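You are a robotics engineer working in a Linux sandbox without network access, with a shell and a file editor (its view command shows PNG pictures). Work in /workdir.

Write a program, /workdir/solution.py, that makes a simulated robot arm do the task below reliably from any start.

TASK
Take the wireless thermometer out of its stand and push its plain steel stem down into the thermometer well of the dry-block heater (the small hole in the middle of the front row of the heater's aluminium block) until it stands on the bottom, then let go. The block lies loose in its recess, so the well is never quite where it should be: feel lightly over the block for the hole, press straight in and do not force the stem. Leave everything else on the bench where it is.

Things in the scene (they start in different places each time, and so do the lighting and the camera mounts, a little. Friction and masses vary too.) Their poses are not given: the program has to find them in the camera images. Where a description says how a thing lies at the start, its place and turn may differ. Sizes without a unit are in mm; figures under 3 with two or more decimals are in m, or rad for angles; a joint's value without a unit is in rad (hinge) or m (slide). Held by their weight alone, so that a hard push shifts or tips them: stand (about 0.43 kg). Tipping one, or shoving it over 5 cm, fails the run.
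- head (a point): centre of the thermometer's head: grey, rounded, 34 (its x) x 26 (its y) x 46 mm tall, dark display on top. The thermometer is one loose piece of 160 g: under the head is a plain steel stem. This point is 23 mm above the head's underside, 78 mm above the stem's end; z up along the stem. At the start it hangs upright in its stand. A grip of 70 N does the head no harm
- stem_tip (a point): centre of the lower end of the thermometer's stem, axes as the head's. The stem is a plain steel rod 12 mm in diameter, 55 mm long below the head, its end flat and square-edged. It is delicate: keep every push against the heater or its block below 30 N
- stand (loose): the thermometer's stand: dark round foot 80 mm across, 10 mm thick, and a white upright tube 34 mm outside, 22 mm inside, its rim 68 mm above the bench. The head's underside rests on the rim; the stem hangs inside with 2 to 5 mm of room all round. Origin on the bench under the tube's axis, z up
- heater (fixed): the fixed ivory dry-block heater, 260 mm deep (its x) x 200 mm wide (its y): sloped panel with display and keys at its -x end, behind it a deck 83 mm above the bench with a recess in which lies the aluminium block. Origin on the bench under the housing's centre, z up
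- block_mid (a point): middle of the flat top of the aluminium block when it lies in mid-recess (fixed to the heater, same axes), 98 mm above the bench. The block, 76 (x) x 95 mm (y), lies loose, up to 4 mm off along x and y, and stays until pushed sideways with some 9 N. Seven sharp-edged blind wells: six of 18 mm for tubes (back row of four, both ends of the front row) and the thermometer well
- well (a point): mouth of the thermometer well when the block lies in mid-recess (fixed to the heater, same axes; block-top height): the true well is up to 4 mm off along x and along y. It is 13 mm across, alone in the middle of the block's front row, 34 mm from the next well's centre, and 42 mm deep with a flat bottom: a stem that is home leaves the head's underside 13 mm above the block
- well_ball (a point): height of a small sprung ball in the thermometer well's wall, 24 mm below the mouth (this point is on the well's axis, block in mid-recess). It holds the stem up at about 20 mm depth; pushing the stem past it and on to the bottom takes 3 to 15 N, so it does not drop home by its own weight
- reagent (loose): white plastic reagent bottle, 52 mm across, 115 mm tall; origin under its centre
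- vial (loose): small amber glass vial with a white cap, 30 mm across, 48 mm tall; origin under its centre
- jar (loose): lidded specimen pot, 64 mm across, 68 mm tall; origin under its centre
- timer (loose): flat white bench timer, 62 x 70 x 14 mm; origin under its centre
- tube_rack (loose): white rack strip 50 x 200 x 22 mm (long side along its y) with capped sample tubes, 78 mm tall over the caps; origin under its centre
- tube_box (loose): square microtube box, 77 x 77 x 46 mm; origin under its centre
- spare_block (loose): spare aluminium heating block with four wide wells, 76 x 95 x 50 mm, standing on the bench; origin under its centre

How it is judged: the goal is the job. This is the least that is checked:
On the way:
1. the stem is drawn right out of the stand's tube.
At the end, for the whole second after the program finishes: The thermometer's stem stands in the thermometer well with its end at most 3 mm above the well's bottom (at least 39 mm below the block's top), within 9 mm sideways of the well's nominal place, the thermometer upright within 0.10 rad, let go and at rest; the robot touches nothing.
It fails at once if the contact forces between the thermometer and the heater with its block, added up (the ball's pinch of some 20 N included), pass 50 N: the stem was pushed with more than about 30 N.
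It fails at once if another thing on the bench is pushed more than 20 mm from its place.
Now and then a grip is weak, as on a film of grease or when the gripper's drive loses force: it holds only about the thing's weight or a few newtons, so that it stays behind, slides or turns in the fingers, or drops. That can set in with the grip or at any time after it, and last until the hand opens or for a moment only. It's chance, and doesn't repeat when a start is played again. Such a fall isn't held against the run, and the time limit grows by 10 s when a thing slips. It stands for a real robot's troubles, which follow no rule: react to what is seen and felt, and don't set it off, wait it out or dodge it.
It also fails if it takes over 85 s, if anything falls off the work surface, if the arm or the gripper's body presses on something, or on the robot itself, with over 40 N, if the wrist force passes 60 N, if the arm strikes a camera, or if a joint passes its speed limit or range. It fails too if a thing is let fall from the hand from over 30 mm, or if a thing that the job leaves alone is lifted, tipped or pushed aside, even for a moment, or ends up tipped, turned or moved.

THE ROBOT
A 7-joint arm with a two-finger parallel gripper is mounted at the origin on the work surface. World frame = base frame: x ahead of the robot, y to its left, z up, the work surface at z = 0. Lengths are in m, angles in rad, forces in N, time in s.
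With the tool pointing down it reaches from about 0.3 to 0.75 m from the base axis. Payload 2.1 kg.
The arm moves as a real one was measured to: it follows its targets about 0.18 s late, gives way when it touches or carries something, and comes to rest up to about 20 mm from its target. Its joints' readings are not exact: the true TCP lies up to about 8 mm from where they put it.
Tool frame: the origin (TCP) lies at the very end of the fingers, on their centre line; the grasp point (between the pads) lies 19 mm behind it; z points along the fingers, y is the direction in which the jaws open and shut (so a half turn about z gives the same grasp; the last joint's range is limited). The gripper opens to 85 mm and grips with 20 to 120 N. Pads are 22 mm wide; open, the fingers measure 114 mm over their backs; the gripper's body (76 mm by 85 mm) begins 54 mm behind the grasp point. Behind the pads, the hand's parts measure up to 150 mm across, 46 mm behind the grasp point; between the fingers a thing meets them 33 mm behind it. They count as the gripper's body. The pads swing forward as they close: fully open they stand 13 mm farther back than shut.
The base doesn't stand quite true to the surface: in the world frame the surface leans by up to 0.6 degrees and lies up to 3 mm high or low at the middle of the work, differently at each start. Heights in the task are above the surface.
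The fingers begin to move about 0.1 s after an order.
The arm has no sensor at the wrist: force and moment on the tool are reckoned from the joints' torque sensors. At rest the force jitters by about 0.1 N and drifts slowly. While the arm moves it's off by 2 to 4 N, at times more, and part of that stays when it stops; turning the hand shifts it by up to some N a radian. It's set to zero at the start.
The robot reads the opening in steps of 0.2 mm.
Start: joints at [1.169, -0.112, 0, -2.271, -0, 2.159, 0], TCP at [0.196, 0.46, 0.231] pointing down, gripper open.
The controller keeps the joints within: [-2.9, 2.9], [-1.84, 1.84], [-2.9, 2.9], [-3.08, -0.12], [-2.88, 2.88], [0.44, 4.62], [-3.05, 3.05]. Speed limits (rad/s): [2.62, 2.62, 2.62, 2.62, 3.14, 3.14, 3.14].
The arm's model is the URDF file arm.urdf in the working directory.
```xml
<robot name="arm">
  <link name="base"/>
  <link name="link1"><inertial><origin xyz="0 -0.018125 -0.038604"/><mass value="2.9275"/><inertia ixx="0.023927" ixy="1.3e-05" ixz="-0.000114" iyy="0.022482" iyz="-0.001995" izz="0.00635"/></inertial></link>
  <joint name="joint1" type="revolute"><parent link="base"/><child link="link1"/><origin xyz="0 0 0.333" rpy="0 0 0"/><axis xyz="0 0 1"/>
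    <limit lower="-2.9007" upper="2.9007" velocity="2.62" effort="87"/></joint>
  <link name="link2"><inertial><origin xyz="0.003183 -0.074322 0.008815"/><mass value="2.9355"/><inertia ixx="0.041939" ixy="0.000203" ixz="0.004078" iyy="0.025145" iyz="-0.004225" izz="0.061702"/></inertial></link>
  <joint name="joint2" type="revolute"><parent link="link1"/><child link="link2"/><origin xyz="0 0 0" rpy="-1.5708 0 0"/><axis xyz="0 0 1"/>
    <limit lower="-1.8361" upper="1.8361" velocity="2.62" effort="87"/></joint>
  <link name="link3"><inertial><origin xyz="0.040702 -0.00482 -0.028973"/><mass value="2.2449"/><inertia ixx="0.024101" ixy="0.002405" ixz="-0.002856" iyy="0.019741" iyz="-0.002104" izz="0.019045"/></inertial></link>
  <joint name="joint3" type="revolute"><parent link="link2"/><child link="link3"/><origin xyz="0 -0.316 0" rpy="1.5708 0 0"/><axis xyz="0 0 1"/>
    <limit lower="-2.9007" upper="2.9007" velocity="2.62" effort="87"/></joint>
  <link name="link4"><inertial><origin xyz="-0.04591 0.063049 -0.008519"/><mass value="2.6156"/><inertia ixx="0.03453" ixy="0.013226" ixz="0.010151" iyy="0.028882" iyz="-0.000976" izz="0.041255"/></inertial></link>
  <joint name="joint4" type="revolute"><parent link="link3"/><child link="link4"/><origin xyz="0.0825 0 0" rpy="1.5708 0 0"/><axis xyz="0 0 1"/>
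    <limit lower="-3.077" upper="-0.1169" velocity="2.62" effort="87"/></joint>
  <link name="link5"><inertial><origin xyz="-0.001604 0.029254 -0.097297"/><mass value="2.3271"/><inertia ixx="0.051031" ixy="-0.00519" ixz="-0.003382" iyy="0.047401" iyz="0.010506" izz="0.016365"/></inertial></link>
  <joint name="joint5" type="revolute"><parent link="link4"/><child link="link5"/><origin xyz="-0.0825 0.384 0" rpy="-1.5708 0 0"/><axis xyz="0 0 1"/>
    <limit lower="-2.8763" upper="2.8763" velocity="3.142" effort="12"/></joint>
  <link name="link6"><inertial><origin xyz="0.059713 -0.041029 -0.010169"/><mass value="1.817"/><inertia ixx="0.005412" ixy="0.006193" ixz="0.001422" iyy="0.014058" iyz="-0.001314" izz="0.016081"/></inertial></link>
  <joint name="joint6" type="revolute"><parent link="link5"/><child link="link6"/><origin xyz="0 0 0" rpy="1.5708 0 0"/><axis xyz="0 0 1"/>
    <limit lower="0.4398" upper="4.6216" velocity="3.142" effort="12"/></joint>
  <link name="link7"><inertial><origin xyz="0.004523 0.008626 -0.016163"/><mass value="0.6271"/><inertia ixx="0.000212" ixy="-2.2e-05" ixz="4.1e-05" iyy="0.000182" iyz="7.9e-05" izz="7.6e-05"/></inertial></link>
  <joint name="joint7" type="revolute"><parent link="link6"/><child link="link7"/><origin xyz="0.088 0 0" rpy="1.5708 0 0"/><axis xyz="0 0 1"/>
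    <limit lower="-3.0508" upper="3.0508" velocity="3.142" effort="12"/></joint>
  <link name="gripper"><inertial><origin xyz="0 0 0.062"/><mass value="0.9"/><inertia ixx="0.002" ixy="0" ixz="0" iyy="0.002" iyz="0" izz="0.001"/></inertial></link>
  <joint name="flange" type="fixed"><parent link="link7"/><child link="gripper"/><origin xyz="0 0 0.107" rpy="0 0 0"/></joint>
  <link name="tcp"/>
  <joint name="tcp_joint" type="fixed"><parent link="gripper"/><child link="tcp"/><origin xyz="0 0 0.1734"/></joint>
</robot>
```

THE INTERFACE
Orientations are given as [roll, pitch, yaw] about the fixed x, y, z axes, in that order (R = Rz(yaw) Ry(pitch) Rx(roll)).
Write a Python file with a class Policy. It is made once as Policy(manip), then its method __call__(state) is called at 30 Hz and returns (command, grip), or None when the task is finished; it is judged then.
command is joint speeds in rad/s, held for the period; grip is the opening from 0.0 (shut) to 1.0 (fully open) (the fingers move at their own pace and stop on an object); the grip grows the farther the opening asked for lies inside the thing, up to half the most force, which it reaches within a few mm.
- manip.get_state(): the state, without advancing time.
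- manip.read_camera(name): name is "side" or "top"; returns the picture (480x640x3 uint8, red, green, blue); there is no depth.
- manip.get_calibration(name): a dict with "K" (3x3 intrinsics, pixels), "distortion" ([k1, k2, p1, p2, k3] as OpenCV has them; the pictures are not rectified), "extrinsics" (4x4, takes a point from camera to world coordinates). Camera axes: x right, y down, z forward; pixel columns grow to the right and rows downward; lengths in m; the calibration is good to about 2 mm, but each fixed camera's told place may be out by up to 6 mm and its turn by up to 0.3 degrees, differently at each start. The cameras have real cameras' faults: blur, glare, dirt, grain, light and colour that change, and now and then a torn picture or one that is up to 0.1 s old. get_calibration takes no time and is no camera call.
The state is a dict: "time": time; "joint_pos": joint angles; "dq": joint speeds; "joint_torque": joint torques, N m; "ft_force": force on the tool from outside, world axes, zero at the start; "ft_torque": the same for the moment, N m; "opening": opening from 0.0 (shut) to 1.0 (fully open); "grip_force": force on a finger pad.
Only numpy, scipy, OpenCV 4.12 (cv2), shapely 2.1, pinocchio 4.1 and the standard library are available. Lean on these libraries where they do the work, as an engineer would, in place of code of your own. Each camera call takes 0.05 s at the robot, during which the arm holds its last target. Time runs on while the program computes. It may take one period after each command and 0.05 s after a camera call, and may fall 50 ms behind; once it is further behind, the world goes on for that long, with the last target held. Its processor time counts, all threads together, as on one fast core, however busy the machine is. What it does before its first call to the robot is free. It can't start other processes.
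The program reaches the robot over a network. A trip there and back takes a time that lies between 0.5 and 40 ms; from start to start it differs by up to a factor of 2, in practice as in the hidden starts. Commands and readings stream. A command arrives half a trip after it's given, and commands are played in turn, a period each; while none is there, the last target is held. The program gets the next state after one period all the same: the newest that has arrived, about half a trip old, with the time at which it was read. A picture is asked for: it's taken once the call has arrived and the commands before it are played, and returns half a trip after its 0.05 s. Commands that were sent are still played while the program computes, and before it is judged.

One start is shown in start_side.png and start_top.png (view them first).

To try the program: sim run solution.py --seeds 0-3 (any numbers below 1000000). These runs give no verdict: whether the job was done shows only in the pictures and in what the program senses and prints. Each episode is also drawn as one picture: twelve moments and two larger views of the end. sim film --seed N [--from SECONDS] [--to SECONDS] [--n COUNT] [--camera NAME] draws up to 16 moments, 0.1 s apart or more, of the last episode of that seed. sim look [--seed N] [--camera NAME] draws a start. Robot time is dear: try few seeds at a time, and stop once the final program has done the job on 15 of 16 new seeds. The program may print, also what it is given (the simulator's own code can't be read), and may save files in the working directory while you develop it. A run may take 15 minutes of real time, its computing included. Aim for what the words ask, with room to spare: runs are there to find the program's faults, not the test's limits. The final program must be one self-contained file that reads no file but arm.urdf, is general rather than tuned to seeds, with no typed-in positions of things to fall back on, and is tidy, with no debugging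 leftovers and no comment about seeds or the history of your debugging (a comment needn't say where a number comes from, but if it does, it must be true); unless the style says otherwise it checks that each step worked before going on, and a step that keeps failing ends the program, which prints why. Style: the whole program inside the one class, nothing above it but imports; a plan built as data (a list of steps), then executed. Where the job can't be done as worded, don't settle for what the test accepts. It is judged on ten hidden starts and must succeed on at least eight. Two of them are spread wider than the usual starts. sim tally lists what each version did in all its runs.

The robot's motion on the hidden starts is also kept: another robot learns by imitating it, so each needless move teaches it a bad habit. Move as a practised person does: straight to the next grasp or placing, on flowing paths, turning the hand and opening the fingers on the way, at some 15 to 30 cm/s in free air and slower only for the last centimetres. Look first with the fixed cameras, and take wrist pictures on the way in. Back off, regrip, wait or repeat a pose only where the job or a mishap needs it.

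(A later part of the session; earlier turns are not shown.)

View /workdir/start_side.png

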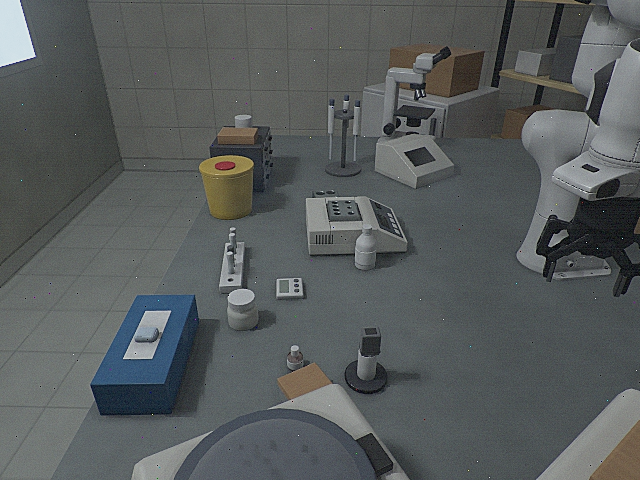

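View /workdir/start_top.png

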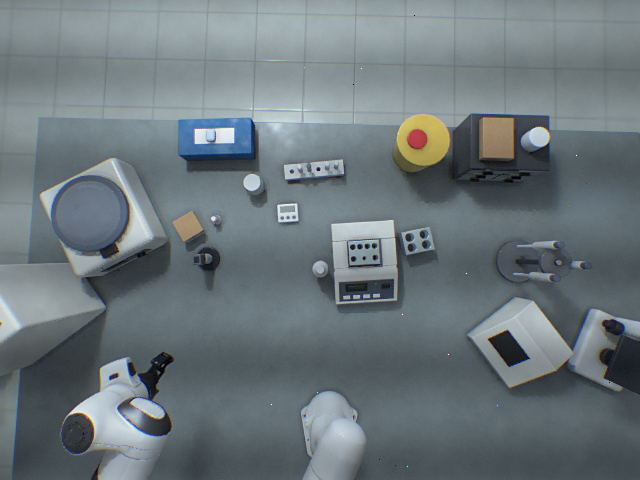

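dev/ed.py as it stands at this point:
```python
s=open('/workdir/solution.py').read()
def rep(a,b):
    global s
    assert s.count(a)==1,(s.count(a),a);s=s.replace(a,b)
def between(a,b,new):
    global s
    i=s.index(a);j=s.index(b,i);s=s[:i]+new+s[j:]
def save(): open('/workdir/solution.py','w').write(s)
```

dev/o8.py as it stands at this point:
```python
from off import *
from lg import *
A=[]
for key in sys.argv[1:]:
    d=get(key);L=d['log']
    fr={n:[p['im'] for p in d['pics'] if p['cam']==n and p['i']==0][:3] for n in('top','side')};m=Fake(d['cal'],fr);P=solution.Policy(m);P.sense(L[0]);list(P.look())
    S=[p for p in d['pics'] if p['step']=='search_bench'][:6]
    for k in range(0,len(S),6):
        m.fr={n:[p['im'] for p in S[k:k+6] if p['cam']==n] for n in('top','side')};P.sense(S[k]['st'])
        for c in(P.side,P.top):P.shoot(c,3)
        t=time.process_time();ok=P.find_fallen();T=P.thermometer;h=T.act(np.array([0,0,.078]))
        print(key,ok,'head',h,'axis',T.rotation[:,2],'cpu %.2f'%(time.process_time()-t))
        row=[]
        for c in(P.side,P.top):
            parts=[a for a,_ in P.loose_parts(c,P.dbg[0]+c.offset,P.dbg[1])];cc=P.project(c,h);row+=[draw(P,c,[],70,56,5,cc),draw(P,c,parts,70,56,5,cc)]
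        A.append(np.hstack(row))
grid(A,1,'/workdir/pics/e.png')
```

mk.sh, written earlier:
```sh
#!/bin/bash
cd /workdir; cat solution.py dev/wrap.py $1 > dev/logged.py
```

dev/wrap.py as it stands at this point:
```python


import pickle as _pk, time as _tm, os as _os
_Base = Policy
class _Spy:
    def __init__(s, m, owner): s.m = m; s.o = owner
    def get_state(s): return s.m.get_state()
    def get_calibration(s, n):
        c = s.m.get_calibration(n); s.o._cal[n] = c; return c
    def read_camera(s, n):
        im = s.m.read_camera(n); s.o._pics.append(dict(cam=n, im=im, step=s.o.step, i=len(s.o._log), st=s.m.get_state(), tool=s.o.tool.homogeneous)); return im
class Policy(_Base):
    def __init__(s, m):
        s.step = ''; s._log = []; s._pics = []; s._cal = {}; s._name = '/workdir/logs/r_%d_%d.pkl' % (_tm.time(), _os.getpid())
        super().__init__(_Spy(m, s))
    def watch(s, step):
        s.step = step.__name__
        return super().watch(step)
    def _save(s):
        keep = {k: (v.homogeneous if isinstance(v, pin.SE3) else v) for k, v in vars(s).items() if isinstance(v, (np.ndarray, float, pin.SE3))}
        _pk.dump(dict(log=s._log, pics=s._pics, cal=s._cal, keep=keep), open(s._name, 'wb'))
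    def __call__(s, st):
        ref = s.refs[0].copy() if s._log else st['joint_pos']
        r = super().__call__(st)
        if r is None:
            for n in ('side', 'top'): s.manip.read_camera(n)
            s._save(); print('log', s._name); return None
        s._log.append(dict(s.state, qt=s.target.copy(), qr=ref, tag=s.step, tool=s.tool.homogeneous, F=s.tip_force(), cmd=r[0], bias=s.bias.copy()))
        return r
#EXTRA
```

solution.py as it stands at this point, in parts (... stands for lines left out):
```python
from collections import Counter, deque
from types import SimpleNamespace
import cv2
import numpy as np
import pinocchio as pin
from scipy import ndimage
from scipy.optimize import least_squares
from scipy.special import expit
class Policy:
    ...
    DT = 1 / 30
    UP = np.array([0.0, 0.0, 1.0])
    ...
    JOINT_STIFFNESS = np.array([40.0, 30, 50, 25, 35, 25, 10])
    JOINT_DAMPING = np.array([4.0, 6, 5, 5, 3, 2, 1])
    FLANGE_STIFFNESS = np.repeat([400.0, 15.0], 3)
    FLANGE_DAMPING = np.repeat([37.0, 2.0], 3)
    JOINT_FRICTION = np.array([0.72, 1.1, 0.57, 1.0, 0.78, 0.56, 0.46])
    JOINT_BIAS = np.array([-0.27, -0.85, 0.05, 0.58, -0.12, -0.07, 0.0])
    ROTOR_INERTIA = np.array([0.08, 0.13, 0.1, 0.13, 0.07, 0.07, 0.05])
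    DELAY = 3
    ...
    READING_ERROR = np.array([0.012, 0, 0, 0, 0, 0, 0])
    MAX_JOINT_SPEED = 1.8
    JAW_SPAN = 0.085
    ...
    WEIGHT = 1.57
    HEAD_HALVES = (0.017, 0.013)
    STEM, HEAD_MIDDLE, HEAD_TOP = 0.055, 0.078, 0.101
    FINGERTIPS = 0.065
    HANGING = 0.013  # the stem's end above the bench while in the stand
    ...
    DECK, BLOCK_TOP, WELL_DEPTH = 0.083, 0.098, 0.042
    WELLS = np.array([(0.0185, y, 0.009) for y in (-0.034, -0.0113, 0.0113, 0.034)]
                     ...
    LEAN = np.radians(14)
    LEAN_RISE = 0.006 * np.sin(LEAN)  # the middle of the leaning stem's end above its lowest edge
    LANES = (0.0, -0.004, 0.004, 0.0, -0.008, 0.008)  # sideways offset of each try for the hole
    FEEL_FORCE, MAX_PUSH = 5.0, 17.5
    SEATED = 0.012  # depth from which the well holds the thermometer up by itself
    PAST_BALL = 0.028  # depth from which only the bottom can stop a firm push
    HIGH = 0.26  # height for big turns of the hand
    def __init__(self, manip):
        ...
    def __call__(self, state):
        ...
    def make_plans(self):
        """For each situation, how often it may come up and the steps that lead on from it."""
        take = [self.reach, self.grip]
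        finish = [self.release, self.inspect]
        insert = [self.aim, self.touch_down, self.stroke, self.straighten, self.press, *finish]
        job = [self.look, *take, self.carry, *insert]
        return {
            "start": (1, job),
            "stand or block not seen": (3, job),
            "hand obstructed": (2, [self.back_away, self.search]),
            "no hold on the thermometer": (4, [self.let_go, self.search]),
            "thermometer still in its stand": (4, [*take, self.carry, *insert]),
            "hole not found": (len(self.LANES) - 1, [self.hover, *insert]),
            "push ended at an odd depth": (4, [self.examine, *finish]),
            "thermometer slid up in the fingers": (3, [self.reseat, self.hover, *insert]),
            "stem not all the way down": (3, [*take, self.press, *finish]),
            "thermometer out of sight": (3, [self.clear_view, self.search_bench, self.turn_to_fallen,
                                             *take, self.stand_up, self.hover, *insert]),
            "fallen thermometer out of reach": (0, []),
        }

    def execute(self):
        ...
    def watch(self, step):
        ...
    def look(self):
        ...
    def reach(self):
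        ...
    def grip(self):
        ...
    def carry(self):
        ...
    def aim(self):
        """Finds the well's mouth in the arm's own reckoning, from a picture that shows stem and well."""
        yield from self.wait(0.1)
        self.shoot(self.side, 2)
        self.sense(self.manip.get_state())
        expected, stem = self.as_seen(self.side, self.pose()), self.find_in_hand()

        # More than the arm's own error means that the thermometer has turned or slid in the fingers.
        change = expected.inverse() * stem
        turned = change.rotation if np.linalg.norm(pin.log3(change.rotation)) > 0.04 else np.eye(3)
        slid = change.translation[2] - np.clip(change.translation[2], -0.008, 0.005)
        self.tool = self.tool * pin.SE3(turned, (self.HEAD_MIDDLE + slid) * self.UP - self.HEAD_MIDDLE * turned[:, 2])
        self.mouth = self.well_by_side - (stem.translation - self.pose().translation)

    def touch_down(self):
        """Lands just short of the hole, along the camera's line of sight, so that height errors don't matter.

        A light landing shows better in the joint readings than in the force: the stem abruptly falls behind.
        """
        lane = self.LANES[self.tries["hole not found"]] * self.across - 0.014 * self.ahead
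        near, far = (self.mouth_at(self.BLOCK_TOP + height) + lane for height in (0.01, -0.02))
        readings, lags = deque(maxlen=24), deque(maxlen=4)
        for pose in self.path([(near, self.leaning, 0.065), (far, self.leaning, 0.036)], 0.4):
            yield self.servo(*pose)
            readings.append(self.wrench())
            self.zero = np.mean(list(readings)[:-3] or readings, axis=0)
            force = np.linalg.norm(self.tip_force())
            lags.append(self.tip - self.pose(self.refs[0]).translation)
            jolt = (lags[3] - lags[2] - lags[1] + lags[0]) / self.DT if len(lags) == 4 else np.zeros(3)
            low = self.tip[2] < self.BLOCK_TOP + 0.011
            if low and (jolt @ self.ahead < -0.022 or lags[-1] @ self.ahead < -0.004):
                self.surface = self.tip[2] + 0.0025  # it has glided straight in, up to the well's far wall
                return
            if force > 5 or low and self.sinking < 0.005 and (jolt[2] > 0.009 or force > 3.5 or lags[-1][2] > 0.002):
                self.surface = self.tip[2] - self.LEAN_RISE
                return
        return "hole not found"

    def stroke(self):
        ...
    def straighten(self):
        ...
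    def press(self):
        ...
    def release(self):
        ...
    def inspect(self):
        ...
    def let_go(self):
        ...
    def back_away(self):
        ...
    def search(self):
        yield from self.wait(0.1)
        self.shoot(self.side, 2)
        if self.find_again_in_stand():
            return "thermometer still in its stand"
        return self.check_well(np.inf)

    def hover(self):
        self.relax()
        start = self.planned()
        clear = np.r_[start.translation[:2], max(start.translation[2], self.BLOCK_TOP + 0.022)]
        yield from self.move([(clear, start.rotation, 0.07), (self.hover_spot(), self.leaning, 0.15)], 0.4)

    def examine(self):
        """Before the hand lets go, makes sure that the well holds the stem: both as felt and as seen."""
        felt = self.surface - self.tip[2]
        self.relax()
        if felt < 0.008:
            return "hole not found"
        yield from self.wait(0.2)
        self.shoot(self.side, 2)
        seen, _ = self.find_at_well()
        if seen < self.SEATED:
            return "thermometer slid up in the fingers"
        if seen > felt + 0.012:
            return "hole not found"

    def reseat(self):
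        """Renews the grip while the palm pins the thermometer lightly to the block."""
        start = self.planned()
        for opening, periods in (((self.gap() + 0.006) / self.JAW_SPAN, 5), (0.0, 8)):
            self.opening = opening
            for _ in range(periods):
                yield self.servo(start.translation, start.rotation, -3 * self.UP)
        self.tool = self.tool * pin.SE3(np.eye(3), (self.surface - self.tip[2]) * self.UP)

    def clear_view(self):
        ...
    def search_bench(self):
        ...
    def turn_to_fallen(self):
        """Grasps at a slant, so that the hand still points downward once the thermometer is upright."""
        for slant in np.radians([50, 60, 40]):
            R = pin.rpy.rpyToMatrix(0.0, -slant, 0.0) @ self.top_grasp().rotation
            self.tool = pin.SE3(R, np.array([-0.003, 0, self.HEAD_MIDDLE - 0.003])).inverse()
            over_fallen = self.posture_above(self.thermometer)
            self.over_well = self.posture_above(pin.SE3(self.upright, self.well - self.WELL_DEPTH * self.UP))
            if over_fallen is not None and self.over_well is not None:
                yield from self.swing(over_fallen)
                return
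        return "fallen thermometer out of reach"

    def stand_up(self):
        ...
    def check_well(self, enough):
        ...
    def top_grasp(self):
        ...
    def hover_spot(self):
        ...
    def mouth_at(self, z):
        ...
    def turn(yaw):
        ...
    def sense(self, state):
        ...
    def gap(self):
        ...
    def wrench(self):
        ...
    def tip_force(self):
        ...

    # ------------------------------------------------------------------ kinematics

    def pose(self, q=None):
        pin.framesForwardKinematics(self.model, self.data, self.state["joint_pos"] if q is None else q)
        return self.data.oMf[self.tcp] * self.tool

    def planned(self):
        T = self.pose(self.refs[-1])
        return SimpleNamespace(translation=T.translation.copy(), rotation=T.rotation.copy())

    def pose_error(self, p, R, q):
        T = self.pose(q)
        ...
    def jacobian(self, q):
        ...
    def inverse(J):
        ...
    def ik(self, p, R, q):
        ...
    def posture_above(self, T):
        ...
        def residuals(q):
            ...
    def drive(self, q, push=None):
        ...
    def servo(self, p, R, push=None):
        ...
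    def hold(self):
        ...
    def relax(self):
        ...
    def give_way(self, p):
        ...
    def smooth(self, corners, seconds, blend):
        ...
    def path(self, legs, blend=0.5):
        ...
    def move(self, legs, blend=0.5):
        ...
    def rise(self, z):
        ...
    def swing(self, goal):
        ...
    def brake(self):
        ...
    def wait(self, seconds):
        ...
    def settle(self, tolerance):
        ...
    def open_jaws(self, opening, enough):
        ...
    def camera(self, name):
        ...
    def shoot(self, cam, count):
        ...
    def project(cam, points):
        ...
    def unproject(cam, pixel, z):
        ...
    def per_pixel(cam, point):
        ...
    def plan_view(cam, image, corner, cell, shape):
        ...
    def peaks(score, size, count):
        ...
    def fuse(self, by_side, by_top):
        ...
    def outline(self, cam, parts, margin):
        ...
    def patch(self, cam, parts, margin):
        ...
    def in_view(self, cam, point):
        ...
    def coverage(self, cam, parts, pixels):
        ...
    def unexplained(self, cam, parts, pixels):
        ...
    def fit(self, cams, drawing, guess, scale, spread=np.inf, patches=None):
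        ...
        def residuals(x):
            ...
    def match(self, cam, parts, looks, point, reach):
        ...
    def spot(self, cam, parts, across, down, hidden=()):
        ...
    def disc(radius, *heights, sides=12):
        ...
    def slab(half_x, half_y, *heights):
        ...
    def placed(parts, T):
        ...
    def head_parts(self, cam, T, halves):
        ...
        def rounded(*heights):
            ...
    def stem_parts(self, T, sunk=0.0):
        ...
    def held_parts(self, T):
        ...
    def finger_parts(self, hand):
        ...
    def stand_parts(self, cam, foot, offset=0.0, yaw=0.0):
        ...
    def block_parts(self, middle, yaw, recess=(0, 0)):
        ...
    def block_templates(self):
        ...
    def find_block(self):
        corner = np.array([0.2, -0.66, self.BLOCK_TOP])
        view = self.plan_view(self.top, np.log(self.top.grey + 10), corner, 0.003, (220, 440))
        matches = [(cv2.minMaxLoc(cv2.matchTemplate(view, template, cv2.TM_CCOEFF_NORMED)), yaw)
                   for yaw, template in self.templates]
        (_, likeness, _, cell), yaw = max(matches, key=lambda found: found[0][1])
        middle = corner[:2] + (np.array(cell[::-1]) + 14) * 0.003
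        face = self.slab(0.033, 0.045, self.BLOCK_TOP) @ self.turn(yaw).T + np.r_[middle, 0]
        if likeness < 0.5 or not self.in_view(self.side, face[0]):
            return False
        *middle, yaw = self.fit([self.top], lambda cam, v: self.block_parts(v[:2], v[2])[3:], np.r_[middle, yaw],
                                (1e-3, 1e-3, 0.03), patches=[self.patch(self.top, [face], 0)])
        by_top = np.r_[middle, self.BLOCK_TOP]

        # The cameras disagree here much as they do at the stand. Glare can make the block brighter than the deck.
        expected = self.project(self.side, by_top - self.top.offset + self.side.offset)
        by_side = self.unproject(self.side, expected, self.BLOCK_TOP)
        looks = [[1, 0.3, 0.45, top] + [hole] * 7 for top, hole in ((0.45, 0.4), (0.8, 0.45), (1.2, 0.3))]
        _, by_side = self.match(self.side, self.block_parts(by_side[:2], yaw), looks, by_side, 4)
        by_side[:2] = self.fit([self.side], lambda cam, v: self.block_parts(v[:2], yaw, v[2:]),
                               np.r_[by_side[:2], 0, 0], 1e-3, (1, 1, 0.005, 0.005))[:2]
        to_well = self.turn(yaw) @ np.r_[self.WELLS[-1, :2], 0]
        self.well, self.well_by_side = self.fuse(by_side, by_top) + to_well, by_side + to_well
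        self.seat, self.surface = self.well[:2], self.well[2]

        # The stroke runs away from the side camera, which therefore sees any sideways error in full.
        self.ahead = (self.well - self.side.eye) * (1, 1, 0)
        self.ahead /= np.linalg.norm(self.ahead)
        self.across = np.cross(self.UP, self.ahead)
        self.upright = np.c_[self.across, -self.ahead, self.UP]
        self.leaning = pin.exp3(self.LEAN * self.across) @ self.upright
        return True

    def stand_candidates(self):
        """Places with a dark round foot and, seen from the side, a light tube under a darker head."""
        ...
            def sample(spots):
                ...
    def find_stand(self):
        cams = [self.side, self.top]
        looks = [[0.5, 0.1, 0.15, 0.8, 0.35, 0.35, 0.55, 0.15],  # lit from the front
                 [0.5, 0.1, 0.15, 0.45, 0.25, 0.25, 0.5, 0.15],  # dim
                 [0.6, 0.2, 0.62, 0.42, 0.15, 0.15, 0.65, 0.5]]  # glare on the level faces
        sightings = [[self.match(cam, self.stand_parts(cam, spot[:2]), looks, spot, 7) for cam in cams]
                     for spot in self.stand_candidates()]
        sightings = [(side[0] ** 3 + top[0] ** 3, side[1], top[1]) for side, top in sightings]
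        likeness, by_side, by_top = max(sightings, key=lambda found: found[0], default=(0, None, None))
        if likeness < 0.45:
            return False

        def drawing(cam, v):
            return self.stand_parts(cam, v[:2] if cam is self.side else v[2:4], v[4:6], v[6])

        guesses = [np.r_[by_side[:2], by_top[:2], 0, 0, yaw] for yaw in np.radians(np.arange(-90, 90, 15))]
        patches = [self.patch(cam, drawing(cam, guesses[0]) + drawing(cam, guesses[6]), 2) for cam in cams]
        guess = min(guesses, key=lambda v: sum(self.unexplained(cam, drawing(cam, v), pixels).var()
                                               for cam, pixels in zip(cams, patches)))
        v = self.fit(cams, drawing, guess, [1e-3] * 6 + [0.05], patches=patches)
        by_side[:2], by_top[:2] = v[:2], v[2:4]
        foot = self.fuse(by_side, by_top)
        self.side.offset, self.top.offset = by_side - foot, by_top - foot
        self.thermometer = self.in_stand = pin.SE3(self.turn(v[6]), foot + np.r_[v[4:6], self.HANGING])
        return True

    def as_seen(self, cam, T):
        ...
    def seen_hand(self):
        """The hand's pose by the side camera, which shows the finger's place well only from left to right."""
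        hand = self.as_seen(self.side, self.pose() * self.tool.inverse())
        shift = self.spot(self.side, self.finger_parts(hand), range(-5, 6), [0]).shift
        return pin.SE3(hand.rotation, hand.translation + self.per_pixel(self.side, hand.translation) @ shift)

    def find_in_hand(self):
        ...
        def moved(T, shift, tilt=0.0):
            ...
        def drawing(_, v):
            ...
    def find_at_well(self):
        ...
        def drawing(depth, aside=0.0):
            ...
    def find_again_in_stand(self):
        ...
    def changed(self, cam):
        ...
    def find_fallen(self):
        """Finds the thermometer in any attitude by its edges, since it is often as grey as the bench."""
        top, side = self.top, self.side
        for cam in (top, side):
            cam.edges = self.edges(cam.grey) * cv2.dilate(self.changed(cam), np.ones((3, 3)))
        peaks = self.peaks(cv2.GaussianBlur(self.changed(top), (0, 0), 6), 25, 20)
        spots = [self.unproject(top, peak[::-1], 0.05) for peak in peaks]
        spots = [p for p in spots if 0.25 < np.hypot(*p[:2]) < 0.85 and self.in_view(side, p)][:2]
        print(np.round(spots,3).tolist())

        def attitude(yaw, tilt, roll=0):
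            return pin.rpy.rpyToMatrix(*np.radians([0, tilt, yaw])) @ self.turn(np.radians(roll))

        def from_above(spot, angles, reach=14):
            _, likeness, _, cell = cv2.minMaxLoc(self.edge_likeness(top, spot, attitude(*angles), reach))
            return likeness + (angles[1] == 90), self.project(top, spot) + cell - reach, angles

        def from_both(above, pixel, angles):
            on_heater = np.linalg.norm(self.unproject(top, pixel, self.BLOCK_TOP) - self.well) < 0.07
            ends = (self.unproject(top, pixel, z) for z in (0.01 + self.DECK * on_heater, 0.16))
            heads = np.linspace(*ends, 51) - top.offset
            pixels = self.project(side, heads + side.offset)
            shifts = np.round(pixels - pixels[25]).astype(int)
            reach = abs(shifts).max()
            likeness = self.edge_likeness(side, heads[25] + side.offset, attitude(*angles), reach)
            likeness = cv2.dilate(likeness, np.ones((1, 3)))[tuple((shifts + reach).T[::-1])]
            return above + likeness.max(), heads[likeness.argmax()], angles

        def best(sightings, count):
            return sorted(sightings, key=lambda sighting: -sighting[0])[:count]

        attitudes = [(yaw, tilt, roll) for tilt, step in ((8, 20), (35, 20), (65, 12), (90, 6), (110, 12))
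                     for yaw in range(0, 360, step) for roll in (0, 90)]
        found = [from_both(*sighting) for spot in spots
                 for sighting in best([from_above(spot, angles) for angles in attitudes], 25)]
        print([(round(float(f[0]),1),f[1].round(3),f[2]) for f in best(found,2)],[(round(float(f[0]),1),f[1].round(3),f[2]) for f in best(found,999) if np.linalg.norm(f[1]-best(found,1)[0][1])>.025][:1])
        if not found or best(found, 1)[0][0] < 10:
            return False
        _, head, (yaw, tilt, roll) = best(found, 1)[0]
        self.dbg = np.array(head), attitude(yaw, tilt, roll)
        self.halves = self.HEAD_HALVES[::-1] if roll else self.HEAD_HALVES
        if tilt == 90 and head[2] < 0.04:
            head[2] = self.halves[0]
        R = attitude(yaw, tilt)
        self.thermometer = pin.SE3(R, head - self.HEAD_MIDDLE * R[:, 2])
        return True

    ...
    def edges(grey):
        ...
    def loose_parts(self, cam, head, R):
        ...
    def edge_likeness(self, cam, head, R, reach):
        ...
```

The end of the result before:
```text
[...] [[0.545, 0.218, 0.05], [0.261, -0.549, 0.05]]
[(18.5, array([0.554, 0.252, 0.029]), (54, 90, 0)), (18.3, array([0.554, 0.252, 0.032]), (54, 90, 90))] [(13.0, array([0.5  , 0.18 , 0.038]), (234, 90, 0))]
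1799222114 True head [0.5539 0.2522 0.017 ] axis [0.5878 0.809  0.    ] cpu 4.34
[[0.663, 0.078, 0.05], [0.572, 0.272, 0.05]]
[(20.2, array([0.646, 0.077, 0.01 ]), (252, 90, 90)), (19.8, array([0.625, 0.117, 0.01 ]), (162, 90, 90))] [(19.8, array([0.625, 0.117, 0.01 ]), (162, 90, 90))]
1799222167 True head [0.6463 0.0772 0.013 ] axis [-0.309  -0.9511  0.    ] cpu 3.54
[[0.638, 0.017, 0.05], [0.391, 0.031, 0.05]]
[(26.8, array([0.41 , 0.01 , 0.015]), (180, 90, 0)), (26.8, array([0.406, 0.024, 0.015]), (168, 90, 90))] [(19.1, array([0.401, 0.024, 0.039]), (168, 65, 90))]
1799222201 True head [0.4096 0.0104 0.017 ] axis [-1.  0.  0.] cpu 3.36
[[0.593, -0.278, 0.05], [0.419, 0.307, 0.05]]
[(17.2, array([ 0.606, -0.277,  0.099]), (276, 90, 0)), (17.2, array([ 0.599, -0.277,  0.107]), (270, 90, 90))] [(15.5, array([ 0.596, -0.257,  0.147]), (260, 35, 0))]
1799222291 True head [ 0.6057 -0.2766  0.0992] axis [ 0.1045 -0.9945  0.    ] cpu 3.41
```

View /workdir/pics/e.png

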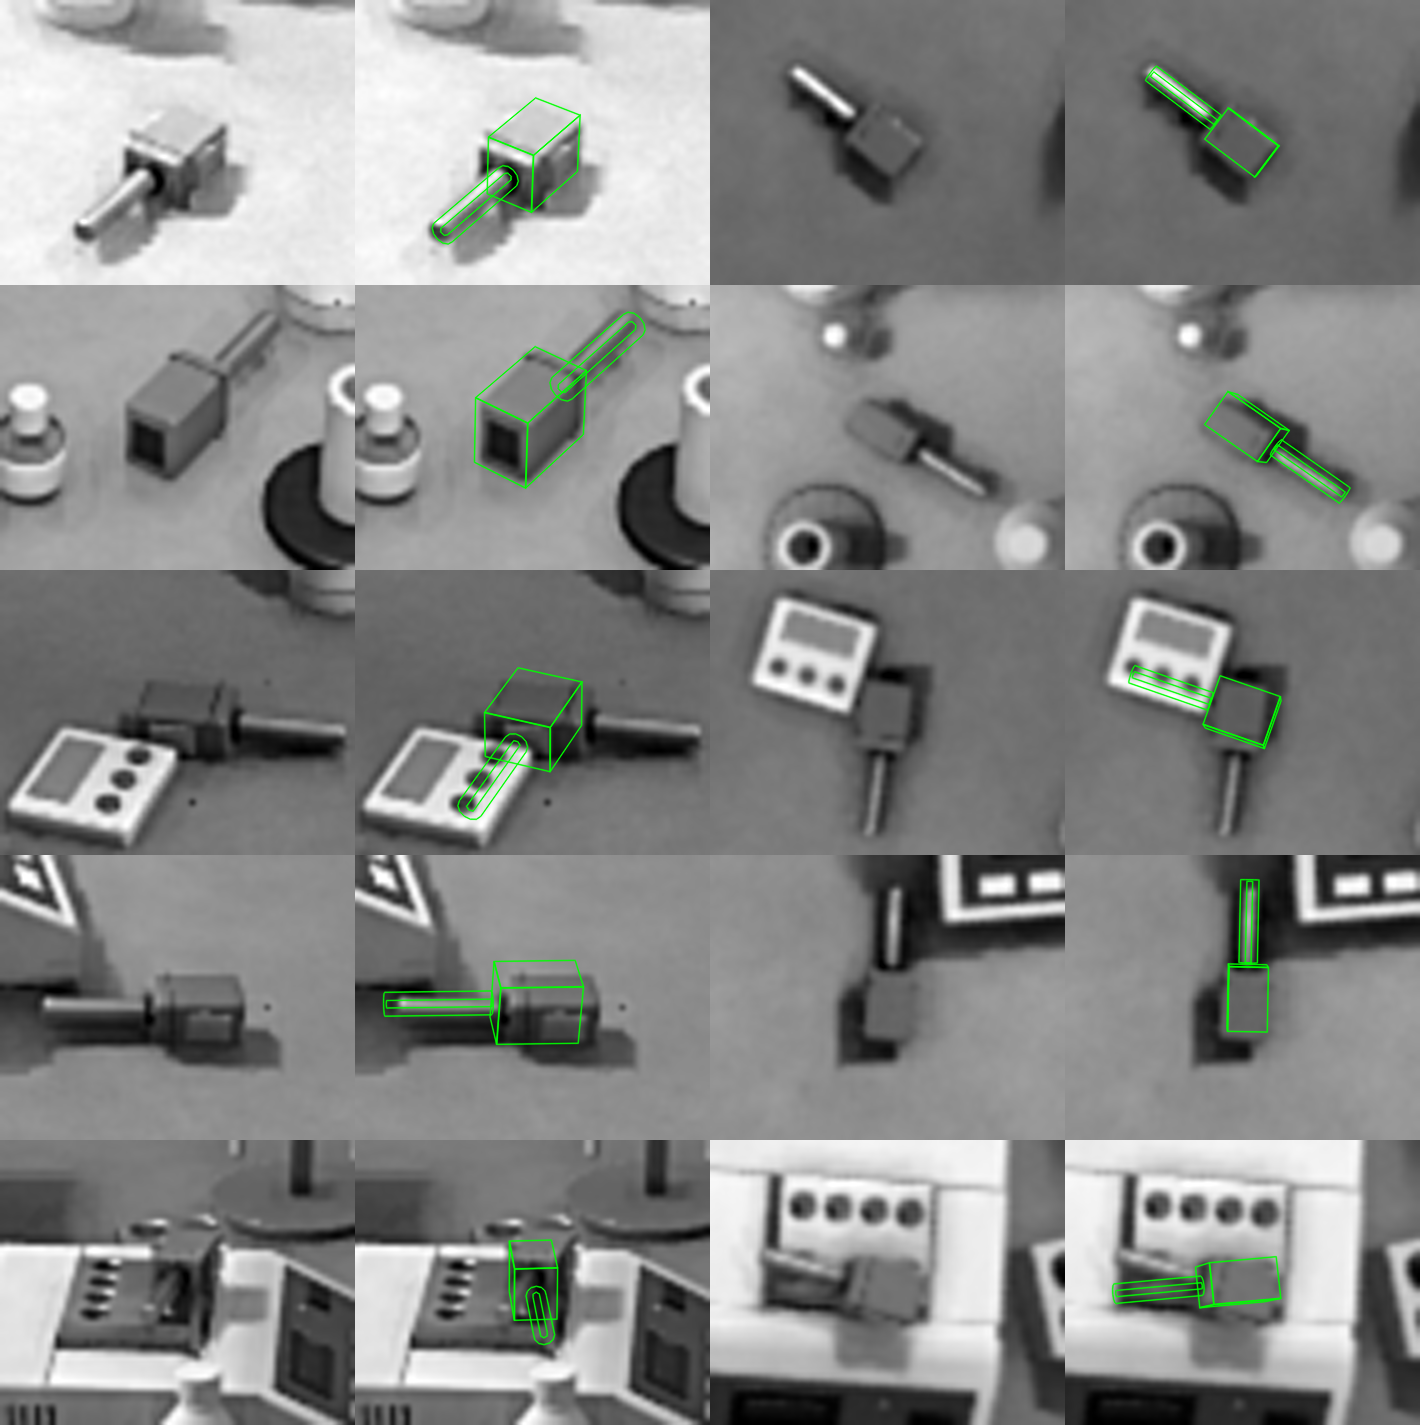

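```bash
cd /workdir/dev && python3 - <<'EOF'
from ed import *
rep("cam.edges = self.edges(cam.grey) * cv2.dilate(self.changed(cam), np.ones((3, 3)))","cam.edges = (self.edges(cam.grey) - 0.5 * self.edges(cam.behind)) * cv2.dilate(self.changed(cam), np.ones((5, 5)))")
rep("(0.01 + self.DECK * on_heater, 0.16)","(self.BLOCK_TOP + 0.008 if on_heater else 0.01, 0.16)")
save()
EOF
OMP_NUM_THREADS=1 python3 o8.py 1799221722 1799222114 1799222167 1799222201 1799222291 | head -32
```

View /workdir/pics/e.png

```text
[[0.509, 0.12, 0.05], [0.464, 0.322, 0.05]]
[(24.0, array([0.499, 0.088, 0.01 ]), (234, 90, 0)), (23.4, array([0.499, 0.088, 0.01 ]), (234, 90, 90))] [(15.7, array([0.555, 0.17 , 0.016]), (60, 90, 90))]
1799221722 True head [0.4991 0.0881 0.017 ] axis [-0.5878 -0.809   0.    ] cpu 3.51
[[0.545, 0.218, 0.05], [0.261, -0.549, 0.05]]
[(20.2, array([0.554, 0.252, 0.029]), (54, 90, 0)), (20.1, array([0.547, 0.255, 0.032]), (60, 90, 0))] [(14.2, array([0.5  , 0.18 , 0.038]), (234, 90, 0))]
1799222114 True head [0.5539 0.2522 0.017 ] axis [0.5878 0.809  0.    ] cpu 3.94
[[0.663, 0.078, 0.05], [0.572, 0.272, 0.05]]
[(20.5, array([0.65 , 0.077, 0.01 ]), (354, 90, 90)), (20.2, array([0.646, 0.084, 0.013]), (0, 90, 90))] [(16.0, array([0.64 , 0.083, 0.034]), (0, 65, 0))]
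1799222167 True head [0.6496 0.0773 0.013 ] axis [ 0.9945 -0.1045  0.    ] cpu 3.33
[[0.638, 0.017, 0.05], [0.391, 0.031, 0.05]]
[(26.7, array([0.406, 0.024, 0.015]), (168, 90, 90)), (26.7, array([0.403, 0.017, 0.012]), (174, 90, 90))] [(19.4, array([ 0.406, -0.006,  0.012]), (198, 90, 0))]
1799222201 True head [0.406  0.0236 0.013 ] axis [-0.9781  0.2079  0.    ] cpu 2.75
[[0.593, -0.278, 0.05], [0.419, 0.307, 0.05]]
[(12.0, array([ 0.599, -0.278,  0.107]), (276, 90, 90)), (11.9, array([ 0.602, -0.268,  0.107]), (252, 90, 0))] [(7.8, array([ 0.583, -0.255,  0.107]), (228, 90, 0))]
1799222291 True head [ 0.5989 -0.2775  0.1069] axis [ 0.1045 -0.9945  0.    ] cpu 3.67
```

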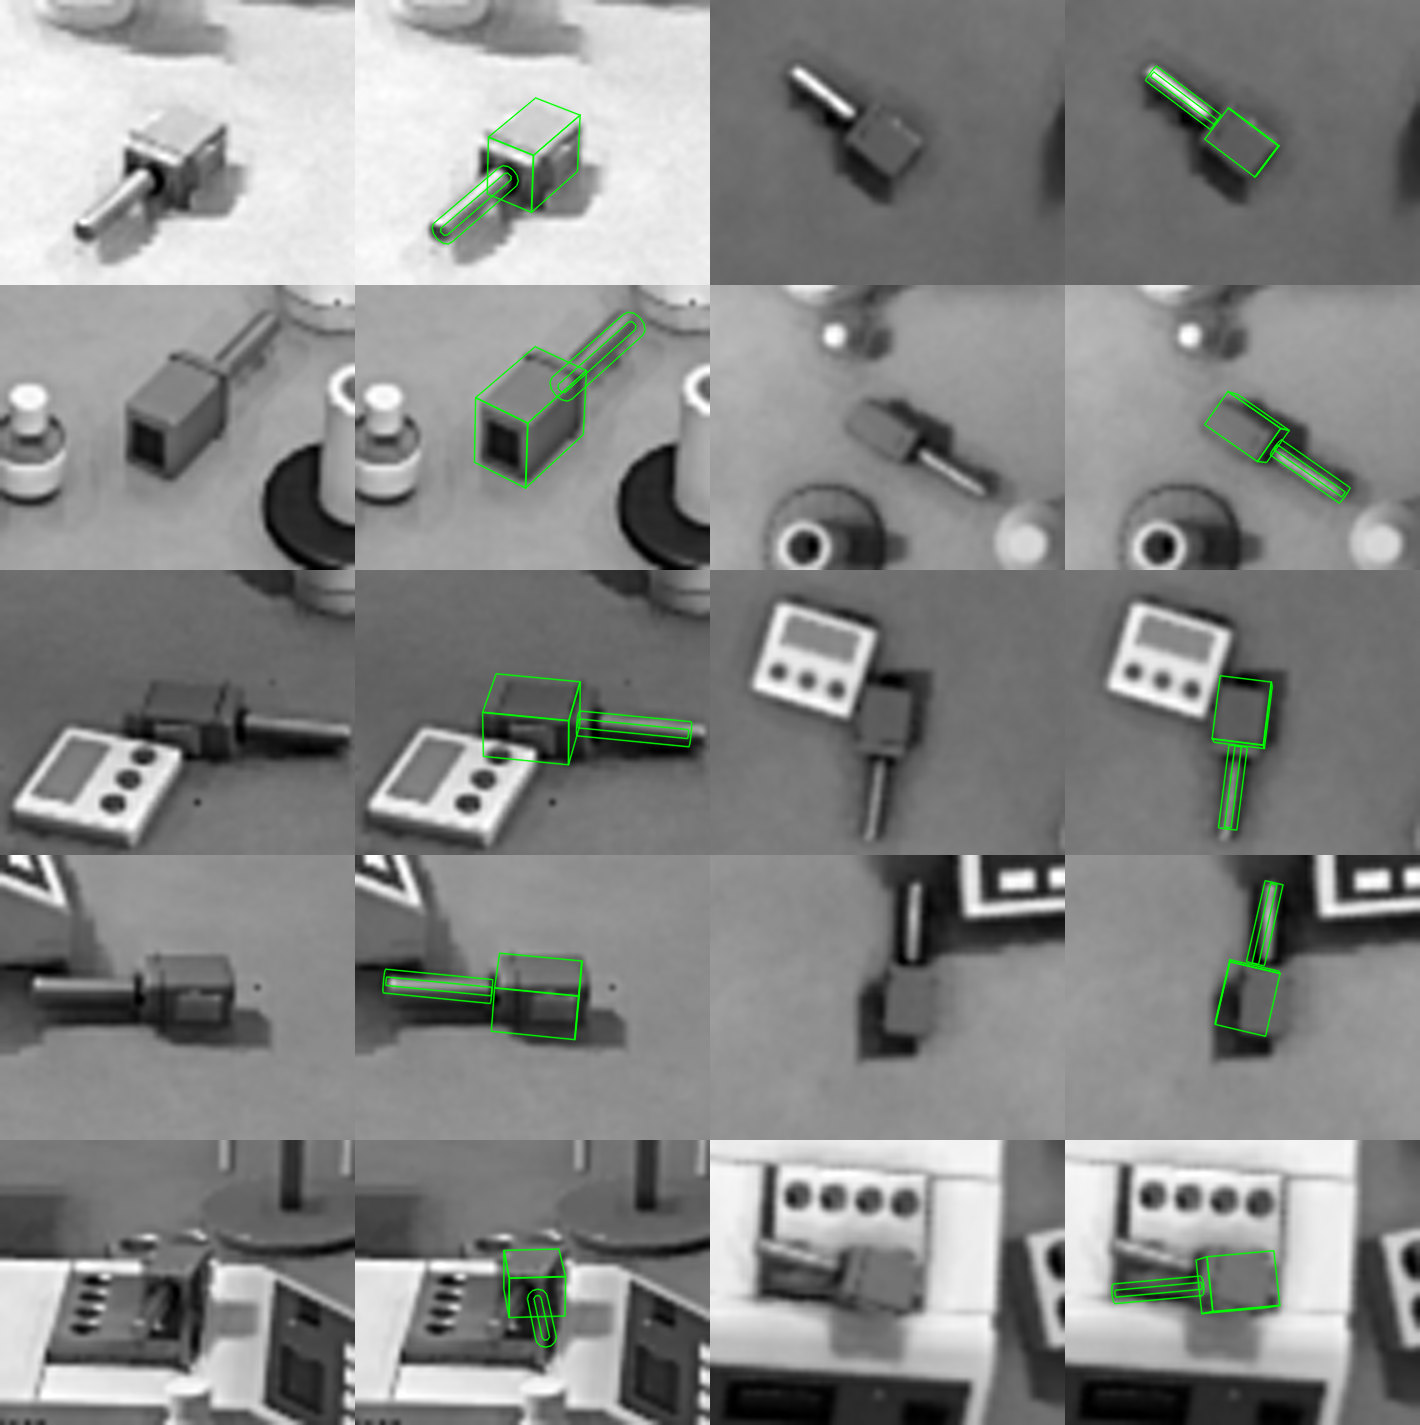

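```bash
cd /workdir/dev && python3 - <<'EOF'
from ed import *
import ed
rep("        print(np.round(spots,3).tolist())\n","")
rep("""            cam.edges = (self.edges(cam.grey) - 0.5 * self.edges(cam.behind)) * cv2.dilate(self.changed(cam), np.ones((5, 5)))
""","""            cam.edges = self.edges(cam.grey) - 0.5 * self.edges(cam.behind)
            cam.edges *= cv2.dilate(self.changed(cam), np.ones((5, 5)))
""")
between("        found = [from_both(*sighting) for spot in spots","        return True\n\n    @staticmethod\n    def edges",'''        found = best([from_both(*sighting) for spot in spots
                      for sighting in best([from_above(spot, angles) for angles in attitudes], 25)], 6)
        if not found or found[0][0] < 9:
            return False
        _, head, (yaw, tilt, roll) = found[0]
        head = np.mean([other for _, other, _ in found if np.linalg.norm(other - head) < 0.015], axis=0)
        self.halves = self.HEAD_HALVES[::-1] if roll else self.HEAD_HALVES
        if tilt == 90 and head[2] < 0.04:
            head[2] = self.halves[0]
        R = attitude(yaw, tilt)
        self.thermometer = pin.SE3(R, head - self.HEAD_MIDDLE * R[:, 2])
''')
rep('''        return self.check_well(np.inf)
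''','''        if np.linalg.norm(self.tip[:2] - self.well[:2]) < 0.03:
            return self.check_well(np.inf)
        return "thermometer out of sight"
''')
rep("""        slid = change.translation[2] - np.clip(change.translation[2], -0.008, 0.005)
""","""        slid = 0.0 if -0.008 < change.translation[2] < 0.005 else change.translation[2]
""")
rep("""                self.surface = self.tip[2] - self.LEAN_RISE
                return
""","""                self.surface = self.tip[2] - self.LEAN_RISE
                return None if low else "stem landed too early"
""")
rep('''            "push ended at an odd depth": (4''','''            "stem landed too early": (3, [self.hover, *insert]),
            "push ended at an odd depth": (4''')
between("    def hover(self)","    def reseat",'''    def hover(self):
        self.relax()
        start, spot = self.planned(), self.hover_spot()
        clear = np.r_[start.translation[:2], max(start.translation[2], spot[2])]
        yield from self.move([(clear, start.rotation, 0.08), (spot, self.leaning, 0.15)], 0.4)

    def examine(self):
        """Before the hand lets go, makes sure that the well holds the stem: both as felt and as seen."""
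        felt = self.surface - self.tip[2]
        self.relax()
        if felt < 0.008:
            return "hole not found"
        if self.hand().translation[2] < self.BLOCK_TOP + 0.03:
            return  # the hand could not be this low with the stem outside a well
        yield from self.wait(0.2)
        self.shoot(self.side, 2)
        seen, _ = self.find_at_well()
        if seen < self.SEATED:
            return "thermometer slid up in the fingers"
        if seen > felt + 0.012:
            return "hole not found"

''')
rep("self.as_seen(self.side, self.pose() * self.tool.inverse())","self.as_seen(self.side, self.hand())")
rep('''    def planned(self):''','''    def hand(self):
        return self.pose() * self.tool.inverse()

    def planned(self):''')
rep('''        for slant in np.radians([50, 60, 40]):
''','''        tilt = np.arccos(self.thermometer.rotation[2, 2])
        for slant in tilt * np.array([0.55, 0.67, 0.45]):
''')
rep("""        self.pose()
        joints = [joint.translation for joint in self.data.oMi] + [self.data.oMf[self.tcp].translation]
""","""        fingertips = self.hand().translation
        joints = [joint.translation for joint in self.data.oMi] + [fingertips]
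""")
save()
w=open('wrap.py').read()
w=w.replace("        s.step = step.__name__\n","        s.step = step.__name__\n        if s.step in ('hover','reach') and s._log: s._save()\n")
open('wrap.py','w').write(w)
EOF
cd ..; echo '{"step":"carry","after":1.1,"dur":0.45,"extra":3.0}' > dev/fault.json; dev/mk.sh dev/fault.py; sim run dev/logged.py --seeds 23
echo '{"step":"carry","after":3.5,"dur":0.5,"extra":2.5}' > dev/fault.json;  sim run dev/logged.py --seeds 37
```

```text
seed 23: ran (58.26 s, 7.67 s of it while the program computed)
  peaks (forces smoothed over 0.04 s; joint_speed as a share of its limit): {'wrist_N': 21.32, 'joint_speed': 0.36}
  printed:
    6.0 s, carry: no hold on the thermometer
    6.9 s, search: thermometer out of sight
    17.6 s, reach: hand obstructed
    18.7 s, search: thermometer out of sight
    29.1 s, reach: hand obstructed
    30.1 s, search: thermometer out of sight
    The thermometer stands in its well.
    log /workdir/logs/r_1799223051_6446.pkl
seed 23 drawn, picture: /workdir/pics/film_78_23.png
1 run
seed 37: ran (28.09 s, 0.85 s of it while the program computed)
  peaks (forces smoothed over 0.04 s; joint_speed as a share of its limit): {'wrist_N': 17.72, 'joint_speed': 0.23}
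  printed:
    7.8 s, touch_down: stem landed too early
    12.0 s, stroke: hole not found
    18.9 s, press: push ended at an odd depth
    20.7 s, inspect: stem not all the way down
    The thermometer stands in its well.
    log /workdir/logs/r_1799223234_8544.pkl
seed 37 drawn, picture: /workdir/pics/film_79_37.png
1 run
```

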